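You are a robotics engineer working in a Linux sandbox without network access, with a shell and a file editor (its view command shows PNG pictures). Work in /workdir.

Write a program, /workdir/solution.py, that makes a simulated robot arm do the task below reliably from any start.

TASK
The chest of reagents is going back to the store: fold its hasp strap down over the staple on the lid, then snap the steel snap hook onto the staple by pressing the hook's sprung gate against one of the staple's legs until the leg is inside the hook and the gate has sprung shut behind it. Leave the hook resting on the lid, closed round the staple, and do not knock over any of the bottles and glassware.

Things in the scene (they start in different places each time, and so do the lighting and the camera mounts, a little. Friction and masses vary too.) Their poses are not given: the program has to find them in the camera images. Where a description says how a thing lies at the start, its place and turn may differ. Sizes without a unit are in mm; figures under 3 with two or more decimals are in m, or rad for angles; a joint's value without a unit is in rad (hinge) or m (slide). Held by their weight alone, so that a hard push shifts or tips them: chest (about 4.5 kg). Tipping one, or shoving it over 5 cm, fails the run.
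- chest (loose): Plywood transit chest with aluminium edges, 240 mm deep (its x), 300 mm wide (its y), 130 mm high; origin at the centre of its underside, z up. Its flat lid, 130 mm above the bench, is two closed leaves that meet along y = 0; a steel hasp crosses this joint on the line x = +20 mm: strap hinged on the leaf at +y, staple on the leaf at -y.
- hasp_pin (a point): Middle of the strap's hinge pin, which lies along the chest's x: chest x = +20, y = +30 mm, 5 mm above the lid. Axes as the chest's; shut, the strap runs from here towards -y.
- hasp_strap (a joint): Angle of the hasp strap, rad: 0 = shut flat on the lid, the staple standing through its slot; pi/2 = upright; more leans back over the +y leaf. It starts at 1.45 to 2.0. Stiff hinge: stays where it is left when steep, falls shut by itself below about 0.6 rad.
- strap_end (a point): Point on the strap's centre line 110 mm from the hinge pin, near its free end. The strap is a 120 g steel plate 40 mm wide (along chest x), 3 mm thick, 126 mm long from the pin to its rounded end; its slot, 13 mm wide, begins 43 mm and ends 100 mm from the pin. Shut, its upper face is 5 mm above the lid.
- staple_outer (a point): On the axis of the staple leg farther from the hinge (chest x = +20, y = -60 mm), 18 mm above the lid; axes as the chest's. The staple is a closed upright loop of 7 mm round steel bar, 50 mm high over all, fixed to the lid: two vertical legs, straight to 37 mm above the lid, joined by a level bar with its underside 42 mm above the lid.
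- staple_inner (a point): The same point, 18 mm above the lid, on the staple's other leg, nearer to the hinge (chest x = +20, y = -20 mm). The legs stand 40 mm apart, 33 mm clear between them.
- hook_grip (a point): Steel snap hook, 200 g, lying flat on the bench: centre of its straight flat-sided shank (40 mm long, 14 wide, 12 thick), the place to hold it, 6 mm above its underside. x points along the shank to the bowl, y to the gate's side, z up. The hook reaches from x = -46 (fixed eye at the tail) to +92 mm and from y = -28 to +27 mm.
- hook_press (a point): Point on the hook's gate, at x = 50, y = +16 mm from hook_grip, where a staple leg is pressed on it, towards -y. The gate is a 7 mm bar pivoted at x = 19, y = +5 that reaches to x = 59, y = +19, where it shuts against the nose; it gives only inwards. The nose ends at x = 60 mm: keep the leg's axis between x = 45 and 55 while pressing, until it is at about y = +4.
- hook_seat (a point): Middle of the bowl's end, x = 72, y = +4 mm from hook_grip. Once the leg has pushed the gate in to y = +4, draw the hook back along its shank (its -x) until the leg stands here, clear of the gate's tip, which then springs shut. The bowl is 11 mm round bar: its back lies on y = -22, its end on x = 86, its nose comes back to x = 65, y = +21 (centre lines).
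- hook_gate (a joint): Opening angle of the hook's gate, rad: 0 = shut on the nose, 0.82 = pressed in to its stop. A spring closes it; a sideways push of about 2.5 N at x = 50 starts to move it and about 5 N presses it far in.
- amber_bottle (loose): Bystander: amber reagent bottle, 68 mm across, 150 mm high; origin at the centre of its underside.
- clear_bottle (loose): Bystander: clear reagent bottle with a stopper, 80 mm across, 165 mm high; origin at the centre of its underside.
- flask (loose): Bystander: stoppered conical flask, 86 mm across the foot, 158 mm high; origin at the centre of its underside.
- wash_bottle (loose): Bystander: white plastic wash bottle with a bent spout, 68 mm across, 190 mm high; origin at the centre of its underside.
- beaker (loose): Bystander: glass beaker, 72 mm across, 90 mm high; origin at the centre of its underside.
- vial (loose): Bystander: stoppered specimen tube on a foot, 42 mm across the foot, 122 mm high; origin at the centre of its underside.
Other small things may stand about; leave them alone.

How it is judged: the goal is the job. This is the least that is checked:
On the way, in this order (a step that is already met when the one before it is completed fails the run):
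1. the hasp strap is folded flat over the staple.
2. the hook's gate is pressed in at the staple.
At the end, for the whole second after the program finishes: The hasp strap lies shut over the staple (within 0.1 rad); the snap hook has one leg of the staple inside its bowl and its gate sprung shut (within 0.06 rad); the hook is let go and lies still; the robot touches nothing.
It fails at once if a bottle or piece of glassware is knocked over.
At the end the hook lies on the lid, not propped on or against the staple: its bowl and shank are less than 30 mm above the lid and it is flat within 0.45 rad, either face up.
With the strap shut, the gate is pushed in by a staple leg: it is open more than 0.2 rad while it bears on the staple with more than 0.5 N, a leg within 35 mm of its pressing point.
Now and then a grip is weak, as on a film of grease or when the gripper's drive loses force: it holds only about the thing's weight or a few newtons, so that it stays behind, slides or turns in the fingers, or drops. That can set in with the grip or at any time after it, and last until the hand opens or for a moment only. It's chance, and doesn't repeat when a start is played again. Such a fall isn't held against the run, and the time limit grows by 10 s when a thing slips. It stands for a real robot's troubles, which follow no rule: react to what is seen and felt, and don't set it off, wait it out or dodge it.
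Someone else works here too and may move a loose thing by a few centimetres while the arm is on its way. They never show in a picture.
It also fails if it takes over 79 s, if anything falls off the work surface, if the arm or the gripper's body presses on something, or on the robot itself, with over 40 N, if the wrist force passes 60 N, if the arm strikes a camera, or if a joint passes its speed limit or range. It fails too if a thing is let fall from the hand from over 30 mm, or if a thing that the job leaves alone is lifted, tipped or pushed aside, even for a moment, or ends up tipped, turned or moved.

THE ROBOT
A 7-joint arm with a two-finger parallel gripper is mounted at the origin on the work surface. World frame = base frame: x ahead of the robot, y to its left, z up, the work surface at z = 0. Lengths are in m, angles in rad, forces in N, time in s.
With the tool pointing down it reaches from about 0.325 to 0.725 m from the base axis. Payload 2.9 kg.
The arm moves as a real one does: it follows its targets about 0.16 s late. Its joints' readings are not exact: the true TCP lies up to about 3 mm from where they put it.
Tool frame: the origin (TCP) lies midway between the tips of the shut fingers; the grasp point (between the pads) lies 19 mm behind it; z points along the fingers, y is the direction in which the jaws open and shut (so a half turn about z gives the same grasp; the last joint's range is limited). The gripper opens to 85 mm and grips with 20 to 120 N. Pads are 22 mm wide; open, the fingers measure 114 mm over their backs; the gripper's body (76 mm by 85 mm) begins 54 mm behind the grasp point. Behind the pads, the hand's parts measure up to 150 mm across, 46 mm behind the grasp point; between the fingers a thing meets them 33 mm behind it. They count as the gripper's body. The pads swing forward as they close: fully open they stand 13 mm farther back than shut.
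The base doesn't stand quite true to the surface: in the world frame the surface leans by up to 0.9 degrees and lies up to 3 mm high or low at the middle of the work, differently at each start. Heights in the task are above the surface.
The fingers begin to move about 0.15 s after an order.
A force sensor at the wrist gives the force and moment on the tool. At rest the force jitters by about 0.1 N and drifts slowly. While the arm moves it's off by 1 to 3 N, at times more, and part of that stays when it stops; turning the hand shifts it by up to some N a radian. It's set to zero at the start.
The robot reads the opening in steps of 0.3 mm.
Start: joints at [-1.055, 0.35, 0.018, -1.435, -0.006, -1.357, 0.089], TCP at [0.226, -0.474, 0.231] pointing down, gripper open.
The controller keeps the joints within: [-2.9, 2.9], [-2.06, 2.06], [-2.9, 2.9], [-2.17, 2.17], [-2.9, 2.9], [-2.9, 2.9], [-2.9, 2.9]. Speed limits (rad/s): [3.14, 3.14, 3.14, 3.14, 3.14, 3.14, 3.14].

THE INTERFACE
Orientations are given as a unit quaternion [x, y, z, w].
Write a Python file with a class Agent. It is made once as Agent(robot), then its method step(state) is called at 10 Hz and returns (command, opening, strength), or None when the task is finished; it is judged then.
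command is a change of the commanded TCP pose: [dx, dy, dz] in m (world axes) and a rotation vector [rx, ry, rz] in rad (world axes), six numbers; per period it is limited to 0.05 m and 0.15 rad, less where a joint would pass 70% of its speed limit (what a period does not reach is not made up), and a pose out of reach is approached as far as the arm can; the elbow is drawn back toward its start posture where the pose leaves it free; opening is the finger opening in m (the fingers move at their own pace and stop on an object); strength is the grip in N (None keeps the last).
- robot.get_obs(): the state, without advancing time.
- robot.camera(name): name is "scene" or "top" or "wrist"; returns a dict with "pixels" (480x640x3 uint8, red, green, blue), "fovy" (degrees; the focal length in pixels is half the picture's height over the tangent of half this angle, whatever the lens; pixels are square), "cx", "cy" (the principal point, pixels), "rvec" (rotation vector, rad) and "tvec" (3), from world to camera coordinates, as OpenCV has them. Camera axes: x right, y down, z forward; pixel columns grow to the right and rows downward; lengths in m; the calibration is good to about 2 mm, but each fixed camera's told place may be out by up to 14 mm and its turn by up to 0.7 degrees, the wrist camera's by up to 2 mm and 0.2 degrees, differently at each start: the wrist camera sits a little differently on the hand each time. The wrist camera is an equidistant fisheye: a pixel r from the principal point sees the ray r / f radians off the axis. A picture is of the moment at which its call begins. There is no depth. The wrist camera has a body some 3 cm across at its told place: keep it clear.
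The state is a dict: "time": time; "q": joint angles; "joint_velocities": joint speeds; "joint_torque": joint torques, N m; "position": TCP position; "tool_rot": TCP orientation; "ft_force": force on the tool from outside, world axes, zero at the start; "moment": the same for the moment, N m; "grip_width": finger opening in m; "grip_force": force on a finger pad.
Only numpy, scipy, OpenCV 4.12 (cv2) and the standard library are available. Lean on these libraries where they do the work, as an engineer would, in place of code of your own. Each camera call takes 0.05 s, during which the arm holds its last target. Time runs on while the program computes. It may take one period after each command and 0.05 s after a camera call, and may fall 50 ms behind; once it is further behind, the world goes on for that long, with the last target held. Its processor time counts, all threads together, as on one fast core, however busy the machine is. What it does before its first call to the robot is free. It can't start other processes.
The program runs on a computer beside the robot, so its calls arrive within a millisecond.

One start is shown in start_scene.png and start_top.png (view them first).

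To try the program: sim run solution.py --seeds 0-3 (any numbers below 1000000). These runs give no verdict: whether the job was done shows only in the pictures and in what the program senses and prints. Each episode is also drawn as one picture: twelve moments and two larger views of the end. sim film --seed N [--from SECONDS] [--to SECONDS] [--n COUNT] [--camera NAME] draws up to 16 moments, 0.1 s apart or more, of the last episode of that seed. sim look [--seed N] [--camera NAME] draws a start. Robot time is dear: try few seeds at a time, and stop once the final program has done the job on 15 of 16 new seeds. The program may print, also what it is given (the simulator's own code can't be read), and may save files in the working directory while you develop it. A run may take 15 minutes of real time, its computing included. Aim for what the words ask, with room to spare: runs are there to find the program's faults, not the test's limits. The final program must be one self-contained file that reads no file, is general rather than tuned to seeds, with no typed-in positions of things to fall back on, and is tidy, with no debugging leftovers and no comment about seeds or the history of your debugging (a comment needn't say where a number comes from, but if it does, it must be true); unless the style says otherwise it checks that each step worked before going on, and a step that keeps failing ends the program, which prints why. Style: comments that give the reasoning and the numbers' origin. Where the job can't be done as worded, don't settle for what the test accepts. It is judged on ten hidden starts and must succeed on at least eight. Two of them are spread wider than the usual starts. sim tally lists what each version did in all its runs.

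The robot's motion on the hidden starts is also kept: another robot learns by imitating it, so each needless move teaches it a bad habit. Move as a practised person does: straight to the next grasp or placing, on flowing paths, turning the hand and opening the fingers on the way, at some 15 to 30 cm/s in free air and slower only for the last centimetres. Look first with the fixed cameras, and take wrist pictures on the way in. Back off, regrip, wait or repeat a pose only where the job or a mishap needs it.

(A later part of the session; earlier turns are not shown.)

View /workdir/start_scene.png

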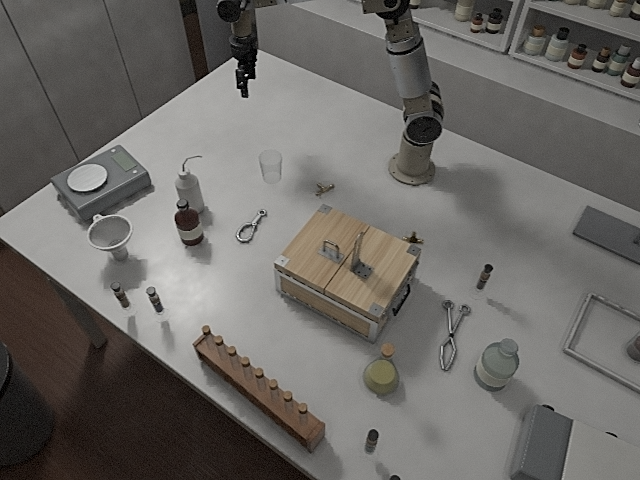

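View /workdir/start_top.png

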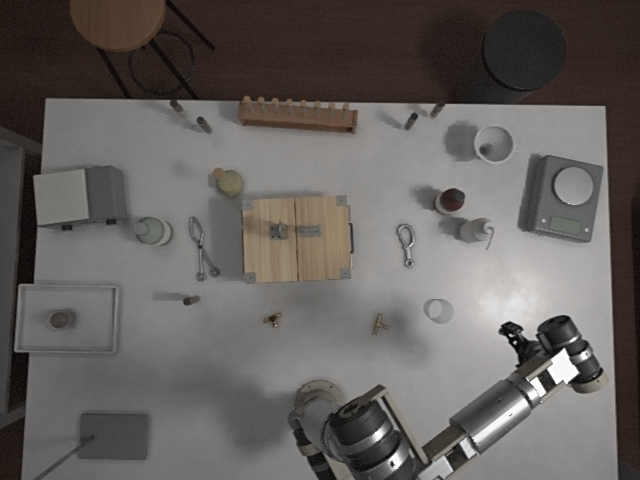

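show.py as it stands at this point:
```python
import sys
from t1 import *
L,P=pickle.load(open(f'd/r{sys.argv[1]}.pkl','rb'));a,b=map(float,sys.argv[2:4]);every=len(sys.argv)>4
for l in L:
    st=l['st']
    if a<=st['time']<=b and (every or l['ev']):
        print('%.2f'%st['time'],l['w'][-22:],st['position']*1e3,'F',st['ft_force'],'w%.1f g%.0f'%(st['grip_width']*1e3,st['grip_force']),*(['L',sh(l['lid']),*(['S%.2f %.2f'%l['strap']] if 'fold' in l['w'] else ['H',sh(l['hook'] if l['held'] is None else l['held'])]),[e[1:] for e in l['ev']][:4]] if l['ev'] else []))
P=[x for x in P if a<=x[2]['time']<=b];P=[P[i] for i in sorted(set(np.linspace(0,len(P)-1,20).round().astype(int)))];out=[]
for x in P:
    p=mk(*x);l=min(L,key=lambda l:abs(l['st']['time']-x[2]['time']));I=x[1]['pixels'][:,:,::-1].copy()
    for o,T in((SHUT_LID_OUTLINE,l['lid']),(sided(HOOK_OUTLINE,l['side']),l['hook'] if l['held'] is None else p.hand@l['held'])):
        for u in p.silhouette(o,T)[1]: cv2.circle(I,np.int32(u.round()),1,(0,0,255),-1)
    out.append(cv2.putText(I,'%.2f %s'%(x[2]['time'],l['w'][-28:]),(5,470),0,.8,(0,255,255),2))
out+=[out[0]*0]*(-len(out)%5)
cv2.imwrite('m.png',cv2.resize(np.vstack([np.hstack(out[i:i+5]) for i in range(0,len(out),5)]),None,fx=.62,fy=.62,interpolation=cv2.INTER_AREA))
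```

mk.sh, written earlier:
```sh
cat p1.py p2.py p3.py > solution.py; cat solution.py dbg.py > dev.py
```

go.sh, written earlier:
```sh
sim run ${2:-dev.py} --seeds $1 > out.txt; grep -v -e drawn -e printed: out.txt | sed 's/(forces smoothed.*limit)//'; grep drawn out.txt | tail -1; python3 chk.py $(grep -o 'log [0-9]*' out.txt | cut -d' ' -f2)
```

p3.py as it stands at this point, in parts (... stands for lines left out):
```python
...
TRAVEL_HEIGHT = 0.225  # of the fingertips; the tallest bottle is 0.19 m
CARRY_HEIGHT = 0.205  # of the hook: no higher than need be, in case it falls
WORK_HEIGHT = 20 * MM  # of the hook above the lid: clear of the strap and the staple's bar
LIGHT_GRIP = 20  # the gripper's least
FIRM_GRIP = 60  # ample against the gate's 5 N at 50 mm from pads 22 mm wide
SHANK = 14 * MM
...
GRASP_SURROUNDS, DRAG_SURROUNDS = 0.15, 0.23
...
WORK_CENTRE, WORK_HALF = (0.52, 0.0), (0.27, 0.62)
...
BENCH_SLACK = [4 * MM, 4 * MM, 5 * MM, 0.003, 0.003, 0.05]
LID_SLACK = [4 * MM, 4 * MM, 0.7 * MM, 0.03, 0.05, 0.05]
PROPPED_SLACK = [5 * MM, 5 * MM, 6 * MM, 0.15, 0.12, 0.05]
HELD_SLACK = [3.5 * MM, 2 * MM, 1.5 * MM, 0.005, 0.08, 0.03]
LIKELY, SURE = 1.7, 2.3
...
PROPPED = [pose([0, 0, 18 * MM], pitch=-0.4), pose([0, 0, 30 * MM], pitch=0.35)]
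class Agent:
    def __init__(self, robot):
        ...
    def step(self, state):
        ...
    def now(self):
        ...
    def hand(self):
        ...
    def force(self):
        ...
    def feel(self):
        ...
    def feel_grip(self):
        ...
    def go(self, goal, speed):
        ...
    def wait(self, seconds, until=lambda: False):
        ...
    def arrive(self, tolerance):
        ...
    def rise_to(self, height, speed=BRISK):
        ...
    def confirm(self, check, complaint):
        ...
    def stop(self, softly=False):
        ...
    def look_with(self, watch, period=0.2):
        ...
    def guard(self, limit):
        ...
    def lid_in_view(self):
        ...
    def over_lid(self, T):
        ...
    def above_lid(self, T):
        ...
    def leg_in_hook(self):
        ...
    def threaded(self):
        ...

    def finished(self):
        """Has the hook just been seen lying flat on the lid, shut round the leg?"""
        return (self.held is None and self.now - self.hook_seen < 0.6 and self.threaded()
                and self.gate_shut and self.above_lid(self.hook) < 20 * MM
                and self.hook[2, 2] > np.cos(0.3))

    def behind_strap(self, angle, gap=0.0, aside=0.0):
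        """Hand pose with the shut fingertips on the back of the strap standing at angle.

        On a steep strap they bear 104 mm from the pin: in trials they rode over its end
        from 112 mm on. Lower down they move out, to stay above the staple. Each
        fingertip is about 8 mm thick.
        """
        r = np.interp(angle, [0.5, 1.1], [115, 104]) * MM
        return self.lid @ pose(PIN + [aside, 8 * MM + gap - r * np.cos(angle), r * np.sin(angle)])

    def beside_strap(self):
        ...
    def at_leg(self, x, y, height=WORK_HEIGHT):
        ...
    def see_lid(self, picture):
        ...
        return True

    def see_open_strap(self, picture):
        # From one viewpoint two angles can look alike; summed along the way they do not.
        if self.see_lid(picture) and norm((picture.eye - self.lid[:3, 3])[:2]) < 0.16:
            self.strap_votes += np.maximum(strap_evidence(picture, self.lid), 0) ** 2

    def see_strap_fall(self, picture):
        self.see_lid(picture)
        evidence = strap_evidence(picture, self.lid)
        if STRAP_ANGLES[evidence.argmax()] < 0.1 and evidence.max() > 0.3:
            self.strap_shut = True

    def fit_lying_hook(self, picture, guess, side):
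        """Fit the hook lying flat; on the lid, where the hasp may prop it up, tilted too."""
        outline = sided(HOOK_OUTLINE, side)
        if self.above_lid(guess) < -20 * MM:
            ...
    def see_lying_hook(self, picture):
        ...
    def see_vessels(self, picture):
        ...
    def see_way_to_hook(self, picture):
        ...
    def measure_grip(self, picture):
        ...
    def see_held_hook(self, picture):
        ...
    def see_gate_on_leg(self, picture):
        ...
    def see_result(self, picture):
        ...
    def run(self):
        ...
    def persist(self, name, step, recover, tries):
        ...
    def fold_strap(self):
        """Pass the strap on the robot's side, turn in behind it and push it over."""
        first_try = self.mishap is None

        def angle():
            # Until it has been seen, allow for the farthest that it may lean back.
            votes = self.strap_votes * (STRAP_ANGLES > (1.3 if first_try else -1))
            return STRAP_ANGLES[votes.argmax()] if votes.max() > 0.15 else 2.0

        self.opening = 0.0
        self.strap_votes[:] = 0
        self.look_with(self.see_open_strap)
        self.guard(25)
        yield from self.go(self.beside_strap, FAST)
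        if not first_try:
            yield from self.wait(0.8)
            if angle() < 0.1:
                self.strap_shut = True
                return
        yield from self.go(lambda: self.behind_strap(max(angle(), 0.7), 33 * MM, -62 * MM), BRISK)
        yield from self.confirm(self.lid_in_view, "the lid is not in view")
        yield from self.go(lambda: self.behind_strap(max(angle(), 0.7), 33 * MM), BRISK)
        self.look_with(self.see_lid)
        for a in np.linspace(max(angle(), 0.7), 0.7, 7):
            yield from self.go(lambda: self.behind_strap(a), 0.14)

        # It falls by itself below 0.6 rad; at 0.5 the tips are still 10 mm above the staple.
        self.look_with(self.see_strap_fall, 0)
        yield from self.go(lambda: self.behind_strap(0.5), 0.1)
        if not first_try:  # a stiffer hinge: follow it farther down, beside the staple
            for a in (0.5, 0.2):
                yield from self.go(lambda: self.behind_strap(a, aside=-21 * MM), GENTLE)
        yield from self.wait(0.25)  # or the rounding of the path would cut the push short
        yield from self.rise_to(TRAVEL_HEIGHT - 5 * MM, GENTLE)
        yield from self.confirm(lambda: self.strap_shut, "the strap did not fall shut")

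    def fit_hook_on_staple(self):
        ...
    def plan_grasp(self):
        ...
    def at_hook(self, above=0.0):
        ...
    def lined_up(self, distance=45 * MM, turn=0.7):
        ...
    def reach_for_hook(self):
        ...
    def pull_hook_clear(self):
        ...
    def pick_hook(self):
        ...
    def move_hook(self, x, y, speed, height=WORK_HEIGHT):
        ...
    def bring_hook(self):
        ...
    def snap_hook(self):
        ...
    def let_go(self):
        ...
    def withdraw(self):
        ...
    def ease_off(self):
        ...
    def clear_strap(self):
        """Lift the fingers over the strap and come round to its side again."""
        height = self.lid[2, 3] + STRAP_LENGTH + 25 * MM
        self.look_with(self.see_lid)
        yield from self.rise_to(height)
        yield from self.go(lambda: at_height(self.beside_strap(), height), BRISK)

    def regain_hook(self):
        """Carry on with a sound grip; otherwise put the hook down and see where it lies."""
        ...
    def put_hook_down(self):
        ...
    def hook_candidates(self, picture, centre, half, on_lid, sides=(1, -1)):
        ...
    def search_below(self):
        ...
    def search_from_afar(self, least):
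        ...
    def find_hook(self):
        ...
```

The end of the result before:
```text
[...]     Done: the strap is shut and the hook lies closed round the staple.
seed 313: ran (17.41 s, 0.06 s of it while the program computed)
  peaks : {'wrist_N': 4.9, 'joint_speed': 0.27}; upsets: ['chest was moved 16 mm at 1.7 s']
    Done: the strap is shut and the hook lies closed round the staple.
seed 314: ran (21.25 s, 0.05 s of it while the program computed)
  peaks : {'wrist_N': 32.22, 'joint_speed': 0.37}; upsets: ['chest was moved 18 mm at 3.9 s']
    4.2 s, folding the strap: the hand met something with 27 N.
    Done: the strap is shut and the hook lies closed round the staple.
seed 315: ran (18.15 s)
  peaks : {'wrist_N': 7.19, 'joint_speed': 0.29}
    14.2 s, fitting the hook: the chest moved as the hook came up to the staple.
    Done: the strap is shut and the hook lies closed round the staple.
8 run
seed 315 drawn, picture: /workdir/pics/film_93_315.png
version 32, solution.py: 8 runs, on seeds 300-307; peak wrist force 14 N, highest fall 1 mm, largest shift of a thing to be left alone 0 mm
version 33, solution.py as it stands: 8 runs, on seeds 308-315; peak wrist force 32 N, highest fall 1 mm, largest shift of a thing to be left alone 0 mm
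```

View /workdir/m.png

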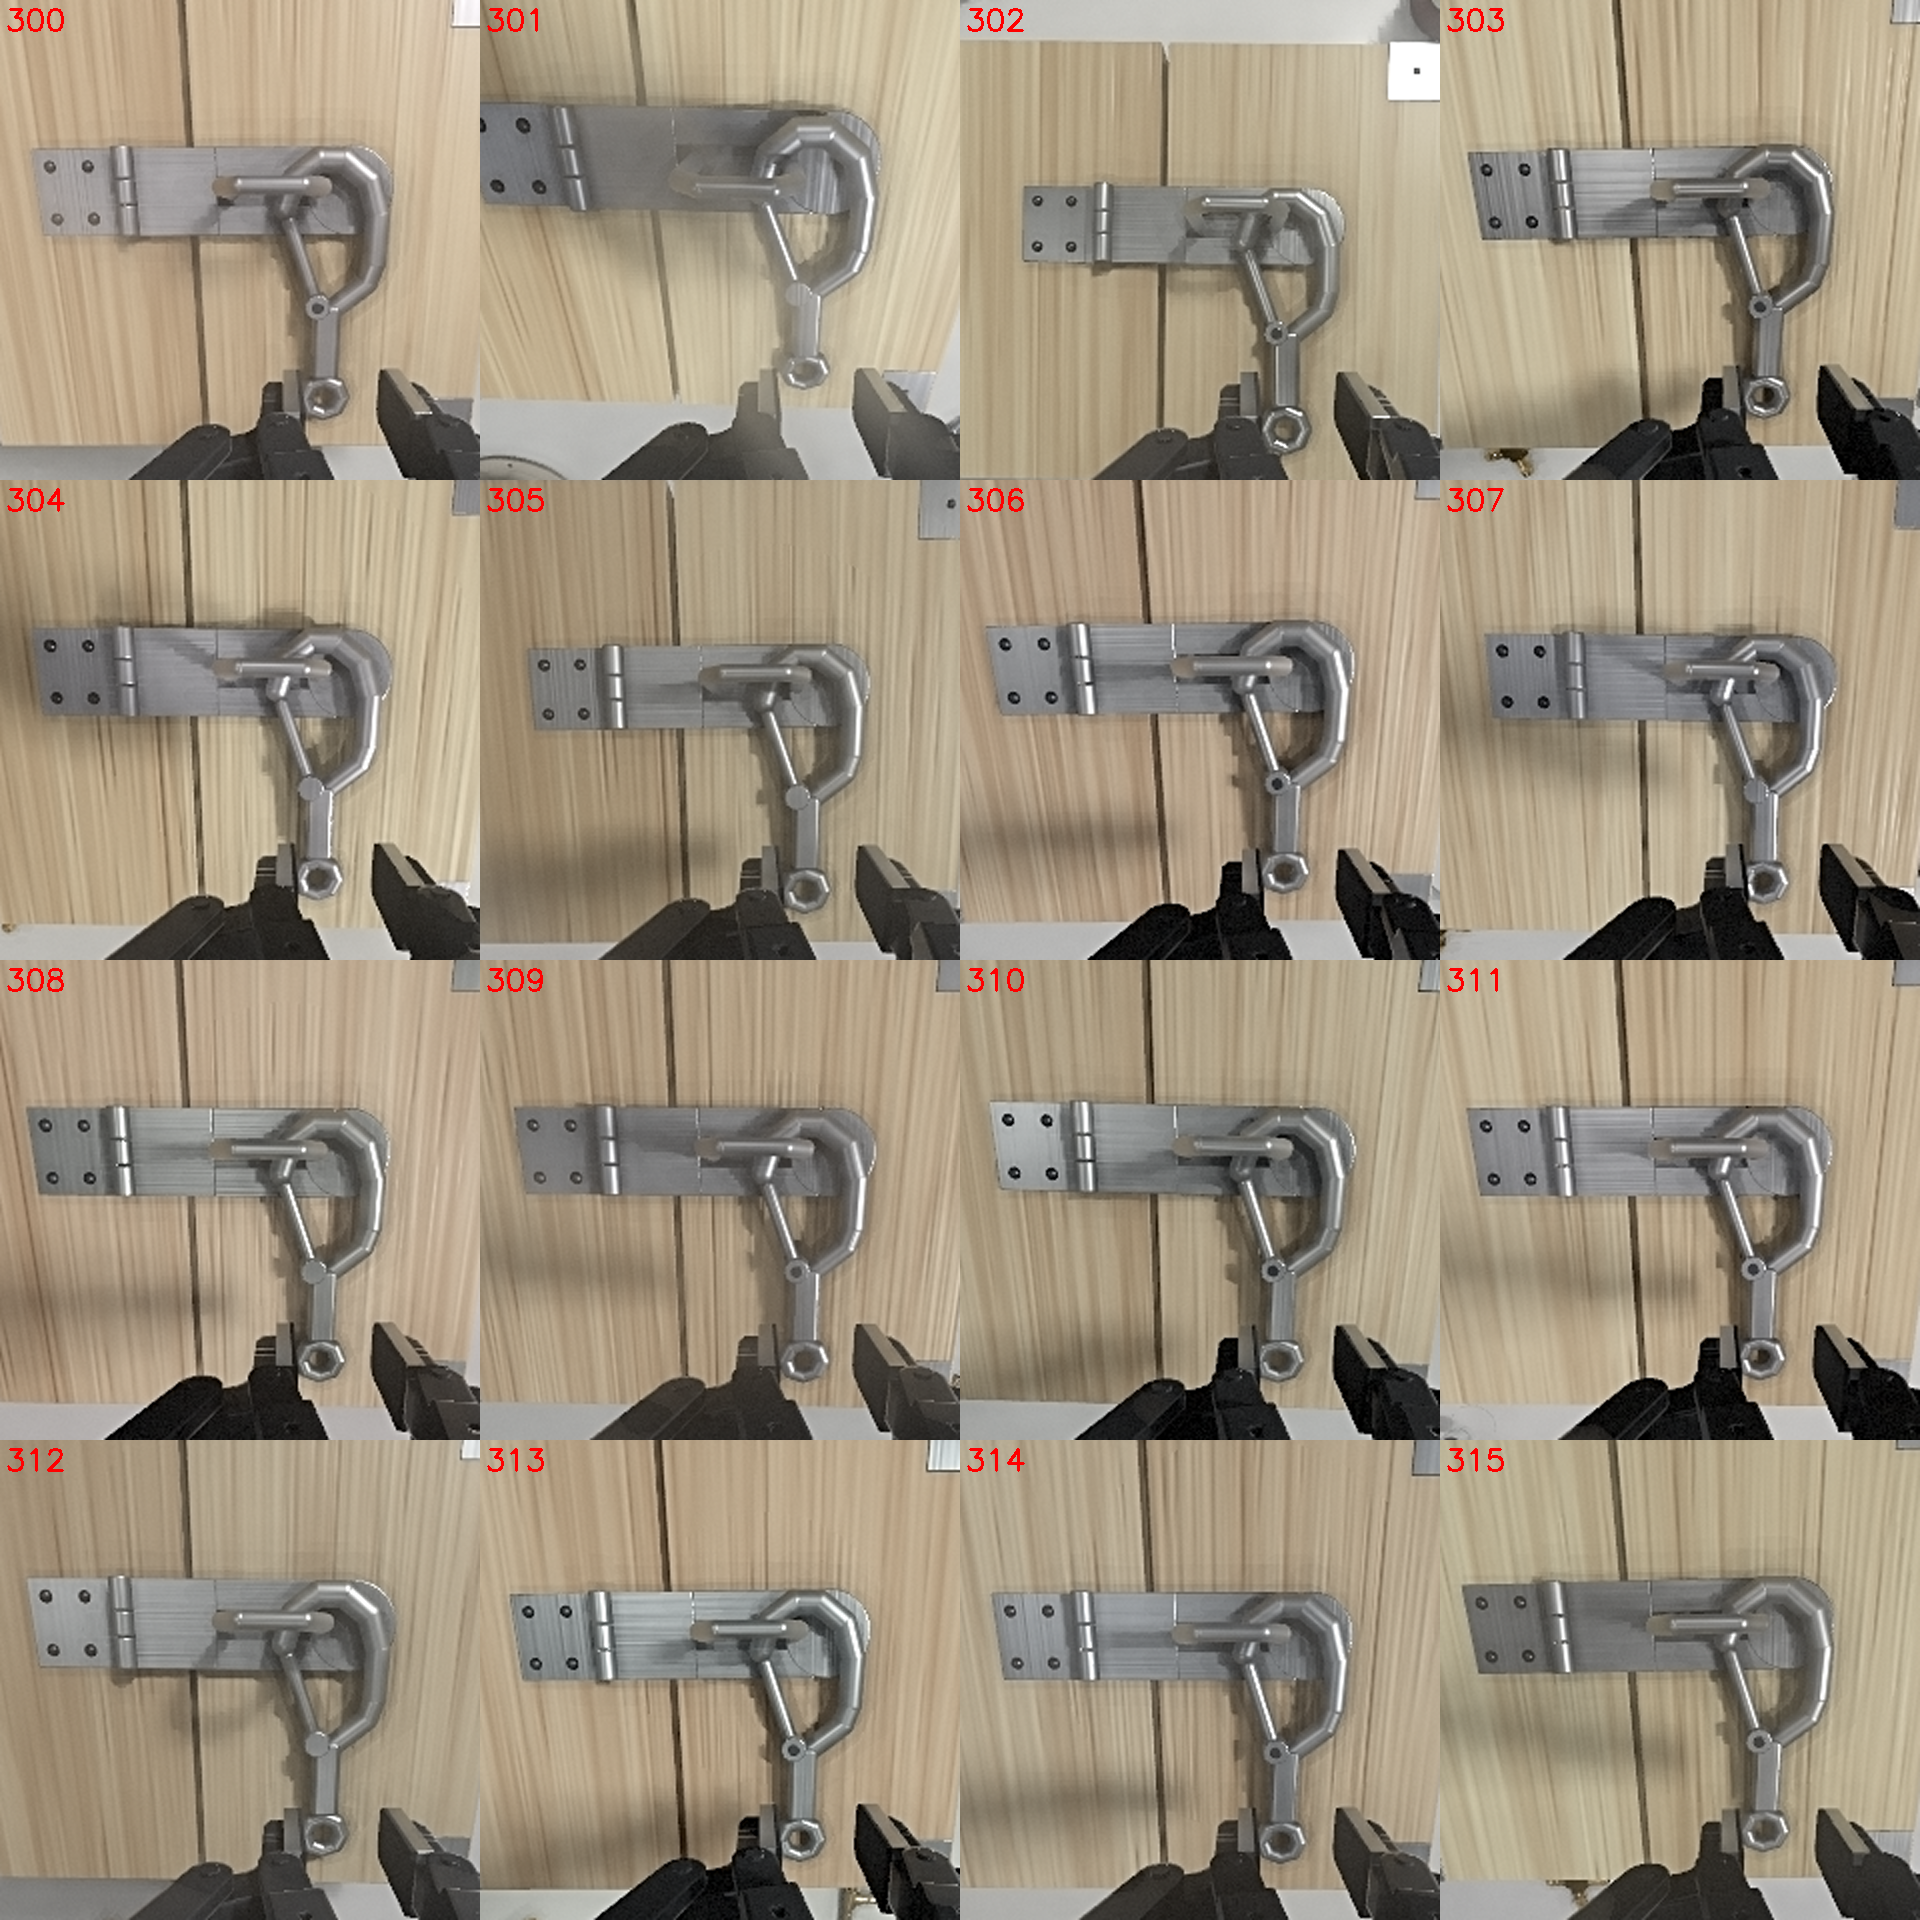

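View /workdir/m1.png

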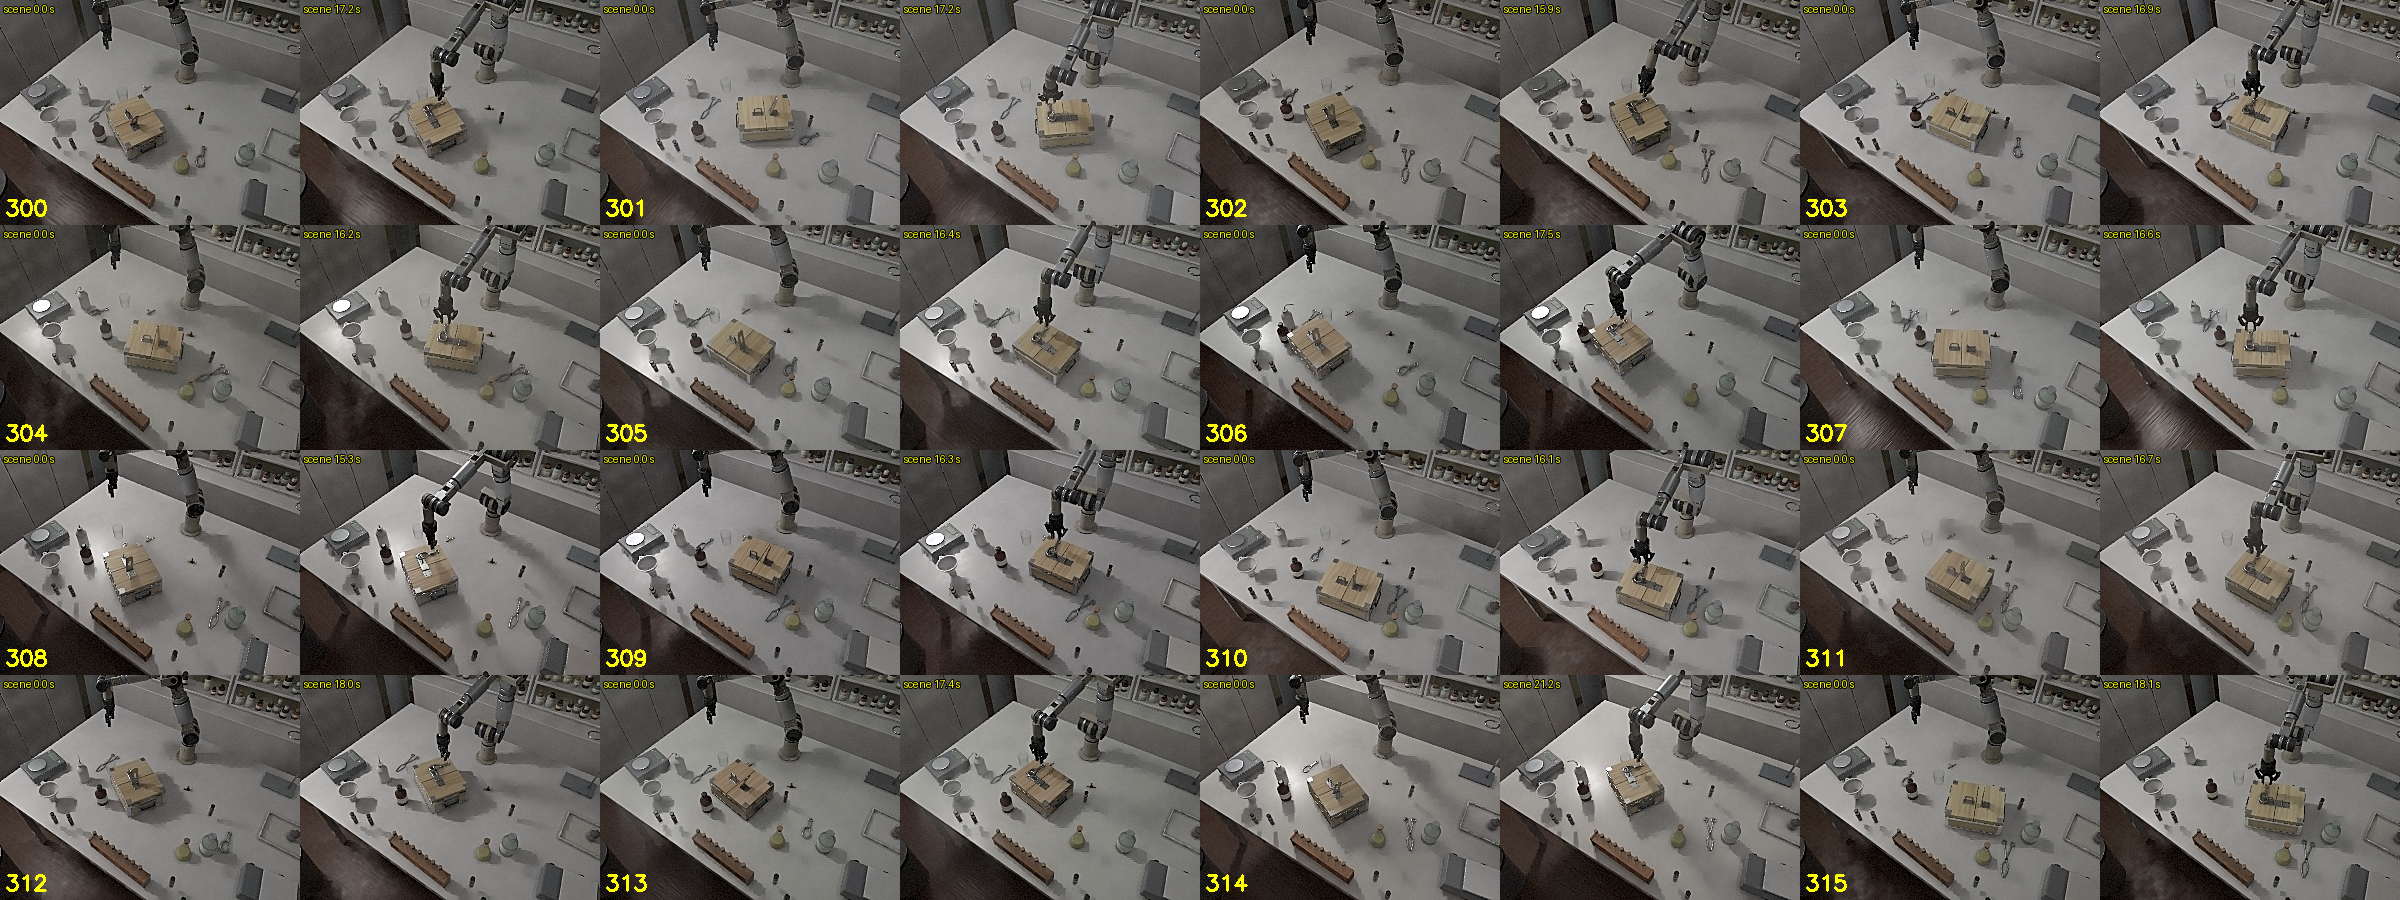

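```bash
cd /workdir && a=$(sim film --seed 314 --from 3.6 --to 4.7 --n 8 --camera wrist | cut -d' ' -f2); b=$(sim film --seed 314 --from 0 --to 21 --n 4 --camera top| cut -d' ' -f2); c=$(sim film --seed 315 --from 12.6 --to 15.4 --n 8 --camera wrist| cut -d' ' -f2); python3 -c "
import cv2,sys,numpy as np
I=[cv2.imread(f) for f in sys.argv[1:]];cv2.imwrite('m.png',np.vstack([cv2.resize(i,(1600,i.shape[0]*1600//i.shape[1])) for i in I]))" $a $b $c; grep -n -i -e seed -e debug -e 'open(' solution.py; wc -l solution.py
```

View /workdir/m.png

```text
1394 solution.py
```

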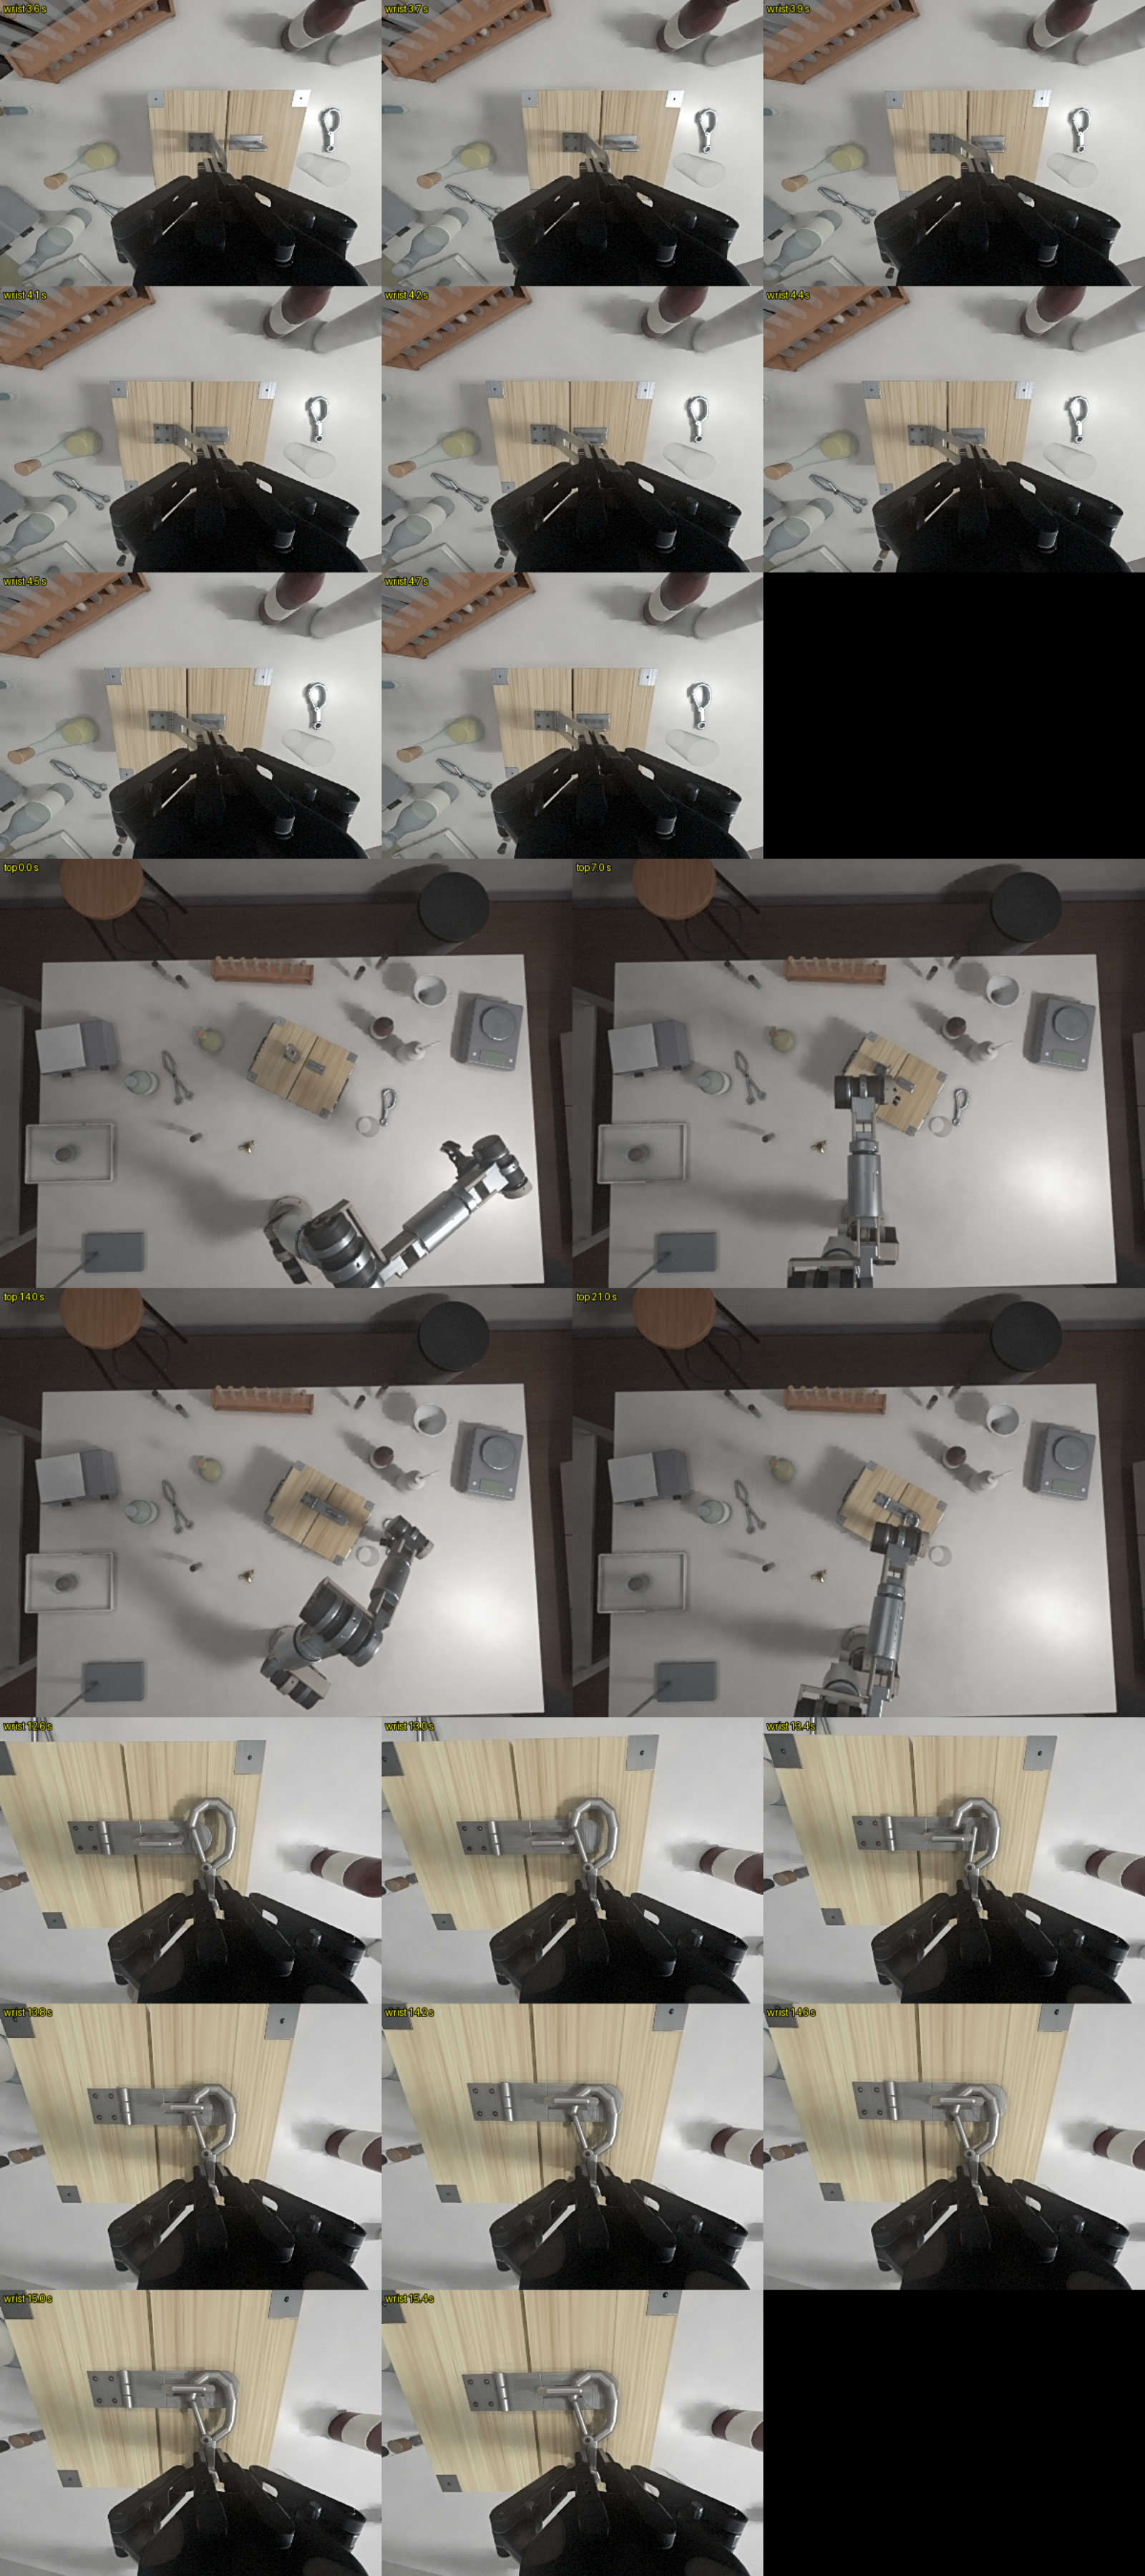

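```bash
cd /workdir && a=$(sim film --seed 314 --from 4.4 --to 7.4 --n 16 --camera wrist | cut -d' ' -f2); b=$(sim film --seed 314 --from 3.8 --to 6.8 --n 4 --camera scene| cut -d' ' -f2); cp $a m.png; python3 -c "
import cv2,sys,numpy as np
I=cv2.imread('$b');h,w=I.shape[0]//2,I.shape[1]//2
o=[cv2.resize(I[i*h+120:i*h+300,j*w+190:j*w+370],None,fx=4,fy=4,interpolation=cv2.INTER_CUBIC) for i in (0,1) for j in (0,1)]
cv2.imwrite('m1.png',np.vstack([np.hstack(o[:2]),np.hstack(o[2:])]))"
```

View /workdir/m.png

View /workdir/m1.png

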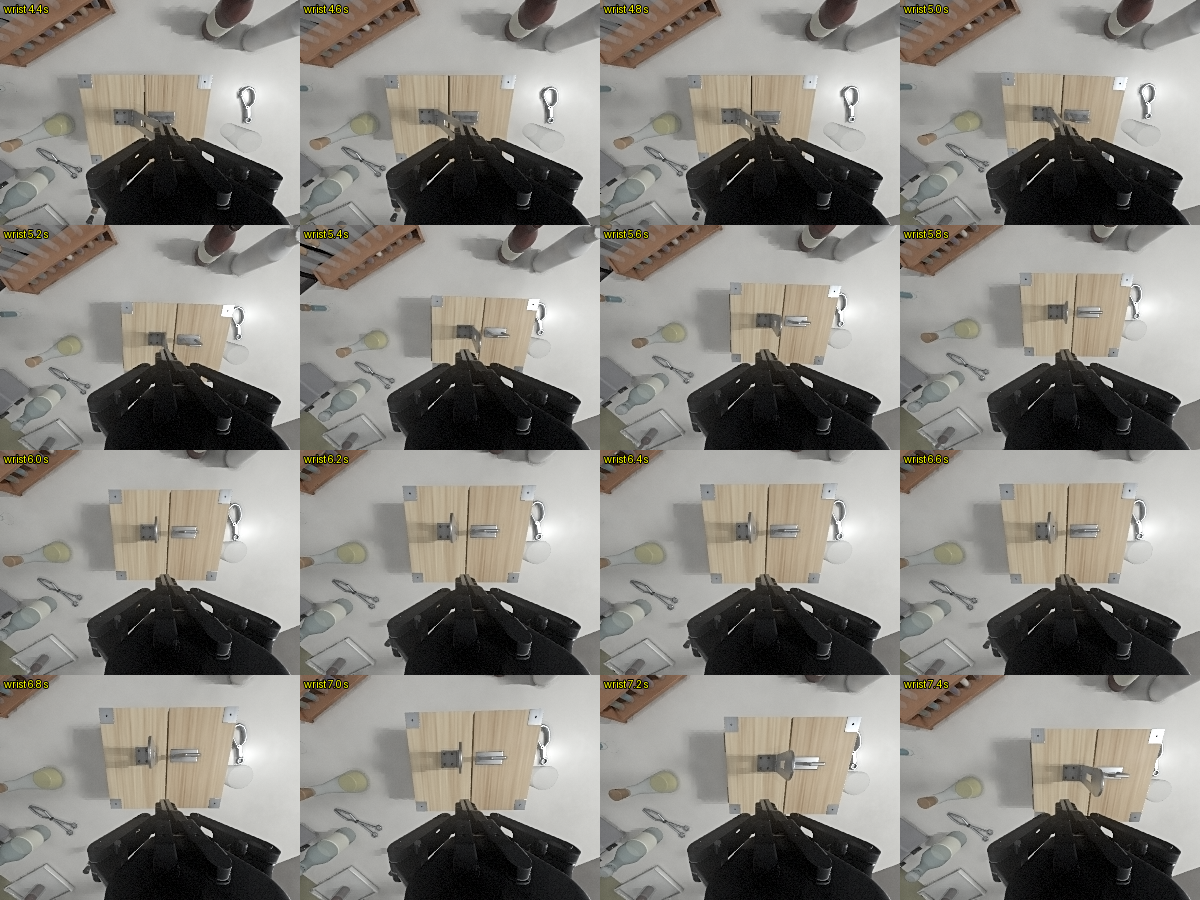

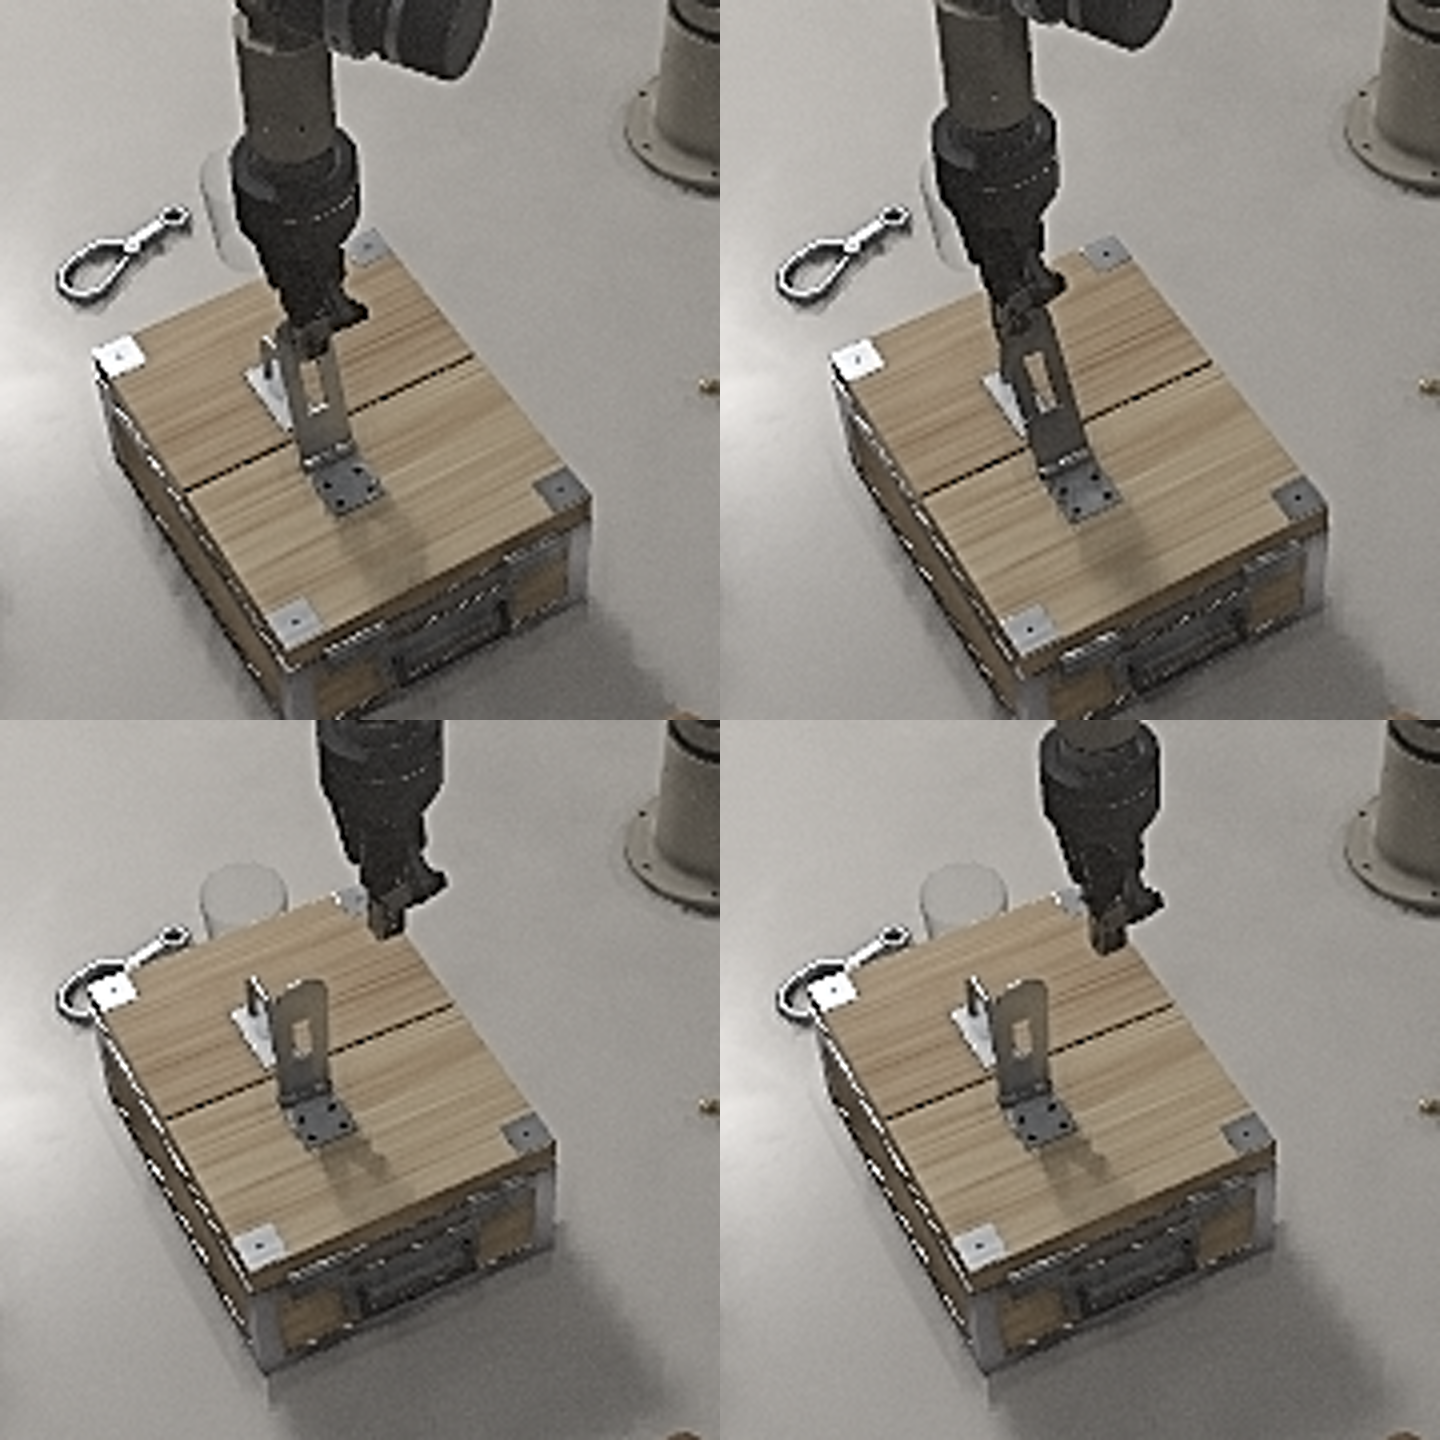

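```bash
cd /workdir && python3 - <<'E'
def rep(f,a,b):
    s=open(f).read(); assert s.count(a)==1,(f,a); open(f,'w').write(s.replace(a,b))
f='p3.py'
rep(f,'''    def see_strap_fall(self, picture):
        self.see_lid(picture)
''','''    def see_strap_fall(self, picture):
        self.see_lid(picture)
        if self.strap_caught():
            raise Mishap("the strap's end has got between the fingers")
''')
rep(f,'''    def behind_strap(self''','''    def strap_caught(self):
        """Has the strap, 3 mm thick, prised the shut fingers apart?"""
        return self.opening == 0 and self.state["grip_width"] > 2 * MM

    def behind_strap(self''')
rep(f,'''        self.look_with(self.see_lid)
        yield from self.rise_to(height)
''','''        self.look_with(self.see_lid)
        if self.strap_caught():  # lifting it would drag the chest along
            self.opening = 20 * MM
            yield from self.wait(1.0, lambda: self.state["grip_width"] > 15 * MM)
        self.guard(12)
        yield from self.rise_to(height)
''')
E
sh mk.sh; sh go.sh 314; python3 show.py $(grep -o 'log [0-9]*' out.txt | cut -d' ' -f2) 3.5 8.5 1 | cut -c1-150
```

```text
seed 314: ran (20.4 s)
  peaks : {'wrist_N': 22.57, 'joint_speed': 0.37}; upsets: ['chest was moved 18 mm at 3.9 s']
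    4.0 s, folding the strap: the strap's end has got between the fingers.
    Done: the strap is shut and the hook lies closed round the staple.
    log 14778 cpu max 0.09 grasp [0.0, 0.0, 0.0, 127.15] side 1 leg [72.  9.] z 7
1 run
seed 314 drawn, picture: /workdir/pics/film_94_314.png
14778 {'fold_': 5, 'ease_': 22, 'clear': 17, 'pick_': 2, 'bring': 5, 'snap_': 4, 'let_g': 1, 'withd': 1, '': 1}
3.55 persist.fold_strap.go [570.6 -13.6 232.9] F [1.  0.8 0.4] w-0.0 g0
3.65 persist.fold_strap.go [563.4 -27.  232.8] F [ 0.3  0.4 -0.1] w-0.0 g0 L [530.7 -47.5 125.5] [-28.7  -0.1   0.8] S1.88 0.98 [(1.0, 90)]
3.80 persist.fold_strap.go [553.6 -47.9 230.4] F [0.1 0.3 1. ] w-0.0 g0
3.90 persist.fold_strap.go [547.7 -58.2 226.3] F [2.2 3.5 2.6] w0.3 g66 L [533.1 -29.5 126. ] [-28.7  -0.    1. ] S1.88 0.98 [(0.39, 87), (1.0, 90)]
4.05 persist.ease_off.wait [545.6 -62.3 224. ] F [ 5.3  9.6 16.9] w2.1 g142 L [532.7 -30.3 126.1] [-28.8  -0.    1.1] H [ 362.5 -348.2    6. ] [-12.  
4.20 persist.ease_off.wait [540.3 -72.6 219.6] F [ 2.3  7.5 20.9] w2.4 g154
4.30 persist.ease_off.wait [543.4 -67.  223.2] F [-0.5  6.3 21.1] w2.4 g126
4.40 rsist.clear_strap.wait [546.4 -61.5 226.2] F [ 2.1  5.8 16. ] w2.4 g105
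4.50 rsist.clear_strap.wait [547.7 -59.  227.4] F [ 3.4  5.3 10.9] w2.4 g97 L [531.3 -33.5 126.2] [-29.1  -0.    1.1] H [ 362.5 -348.2    6. ] [-12.  
4.65 clear_strap.rise_to.go [543.5 -62.1 226.7] F [ 0.8  0.4 -0.4] w15.7 g0
4.75 clear_strap.rise_to.go [542.6 -66.2 225.2] F [-0.1  0.3 -0. ] w19.9 g0 L [531.6 -33.2 125.9] [-29.2  -0.1   0.8] H [ 362.5 -348.2    6. ] [-12.  
4.90 persist.clear_strap.go [543.1 -67.6 226.1] F [ 0.2  0.1 -0.4] w19.9 g0
5.00 persist.clear_strap.go [544.4 -64.3 232.3] F [ 0.3  0.  -0. ] w19.9 g0 L [531.5 -33.3 126. ] [-29.2  -0.1   1. ] H [ 362.5 -348.2    6. ] [-12.  
5.15 persist.clear_strap.go [545.2 -59.5 245.8] F [ 1.  -0.4 -0.7] w19.9 g0
5.25 persist.clear_strap.go [543.2 -57.3 259.6] F [ 0.7 -0.1  1.2] w19.9 g0 L [531.4 -33.  126.2] [-29.1  -0.    1. ] H [ 362.5 -348.2    6. ] [-12.  
5.40 persist.fold_strap.go [535.5 -51.4 273.9] F [ 0.1 -0.1  1.2] w19.9 g0
5.50 ersist.fold_strap.wait [526.1 -36.5 277.9] F [0.5 0.8 0.4] w19.9 g0 L [531.4 -32.5 126.2] [-29.1   0.2   0.6] S1.12 0.31 [(1.0, 102)]
5.65 ersist.fold_strap.wait [510.1  -7.7 277.6] F [0.4 3.2 0.4] w6.8 g0
5.75 ersist.fold_strap.wait [500.7   1.4 271.8] F [ 0.9 -0.1  0.6] w0.0 g0 L [530.7 -33.2 126.2] [-29.    0.1   0.9] S1.11 0.68 [(1.0, 125)]
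5.90 ersist.fold_strap.wait [493.8  11.3 256.1] F [-0.4  0.4  0.7] w0.0 g0
6.00 ersist.fold_strap.wait [492.1  11.6 247.2] F [-0.1  0.4 -0.8] w0.0 g0 L [530.5 -33.6 126.1] [-29.    0.1   0.9] S1.11 1.06 [(1.0, 108)]
6.15 ersist.fold_strap.wait [491.7  10.3 240.2] F [ 0.1  0.3 -0.5] w0.0 g0
6.25 ersist.fold_strap.wait [491.7   9.3 238.2] F [ 0.   0.1 -0.1] w0.0 g0 L [530.6 -33.7 126.1] [-29.    0.1   0.8] S1.11 1.46 [(0.99, 103)]
6.40 persist.fold_strap.go [491.7   8.6 236.7] F [-0.1  0.2  0.1] w0.0 g0
6.50 persist.fold_strap.go [491.5   8.7 236. ] F [0.  0.3 0. ] w0.0 g0 L [530.6 -33.7 126.1] [-29.1   0.1   0.8] S1.09 1.88 [(0.99, 102)]
6.65 persist.fold_strap.go [491.7   8.5 233.8] F [-0.1  0.6  0.7] w0.0 g0
6.75 persist.fold_strap.go [496.5   7.5 229.9] F [-0.3  0.2  0. ] w0.0 g0 L [530.5 -33.6 126.1] [-29.1   0.1   0.8] S1.09 2.31 [(1.0, 96)]
6.90 persist.fold_strap.go [512.1   3.9 226.2] F [ 0.9  1.  -0.8] w0.0 g0
7.00 persist.fold_strap.go [527.9  -2.9 224.5] F [1.  0.4 0. ] w0.0 g0 L [530.6 -33.4 126.1] [-29.1   0.    0.8] S1.09 2.31 [(1.0, 102)]
7.15 persist.fold_strap.go [545.4 -17.  223. ] F [1.4 0.3 0.3] w0.0 g0
7.25 persist.fold_strap.go [548.7 -27.9 222.9] F [0.6 0.8 0. ] w0.0 g0 L [530.9 -33.4 126. ] [-29.1  -0.2   0.9] S1.09 2.31 [(1.0, 91)]
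7.40 persist.fold_strap.go [546.5 -47.5 222.9] F [1.3 0.2 0.6] w0.0 g0
7.50 persist.fold_strap.go [541.2 -59.3 218. ] F [1.  0.3 0. ] w-0.0 g0 L [531.3 -33.7 126. ] [-29.1  -0.1   1.1] S1.09 2.31 [(1.0, 90)]
7.65 persist.fold_strap.go [532.9 -74.4 211.5] F [0.4 0.2 0.4] w-0.0 g0 L [531.6 -33.8 126.1] [-29.1  -0.1   1.1] S1.09 2.31 [(1.0, 90)]
7.80 persist.fold_strap.go [525.8 -86.1 202.6] F [0.3 0.  0.5] w-0.0 g0 L [531.9 -33.9 126.3] [-29.1   0.    1. ] S1.09 2.31 [(1.0, 91)]
7.95 persist.fold_strap.go [520.1 -93.3 193.1] F [ 0.5 -0.2  0.3] w0.0 g0 L [532.1 -33.8 126.3] [-29.1   0.    1. ] S1.09 2.31 [(0.98, 91)]
8.10 persist.fold_strap.go [513.7 -95.5 187.4] F [ 0.1 -0.   0.4] w0.0 g0 L [532.2 -33.9 126.4] [-29.2   0.    0.9] S1.09 2.31 [(1.0, 92)]
8.25 persist.fold_strap.go [506.  -93.9 185.4] F [0.5 0.1 0.2] w0.0 g0 L [532.4 -33.6 126.5] [-29.2  -0.    0.7] S1.09 2.31 [(0.96, 93)]
8.40 ersist.fold_strap.wait [500.8 -91.6 180.9] F [ 0.4 -0.2  0.7] w0.0 g0 L [531.4 -34.8 126.5] [-29.2  -0.3   1.3] S1.09 2.31 [(0.98, 172)]
```

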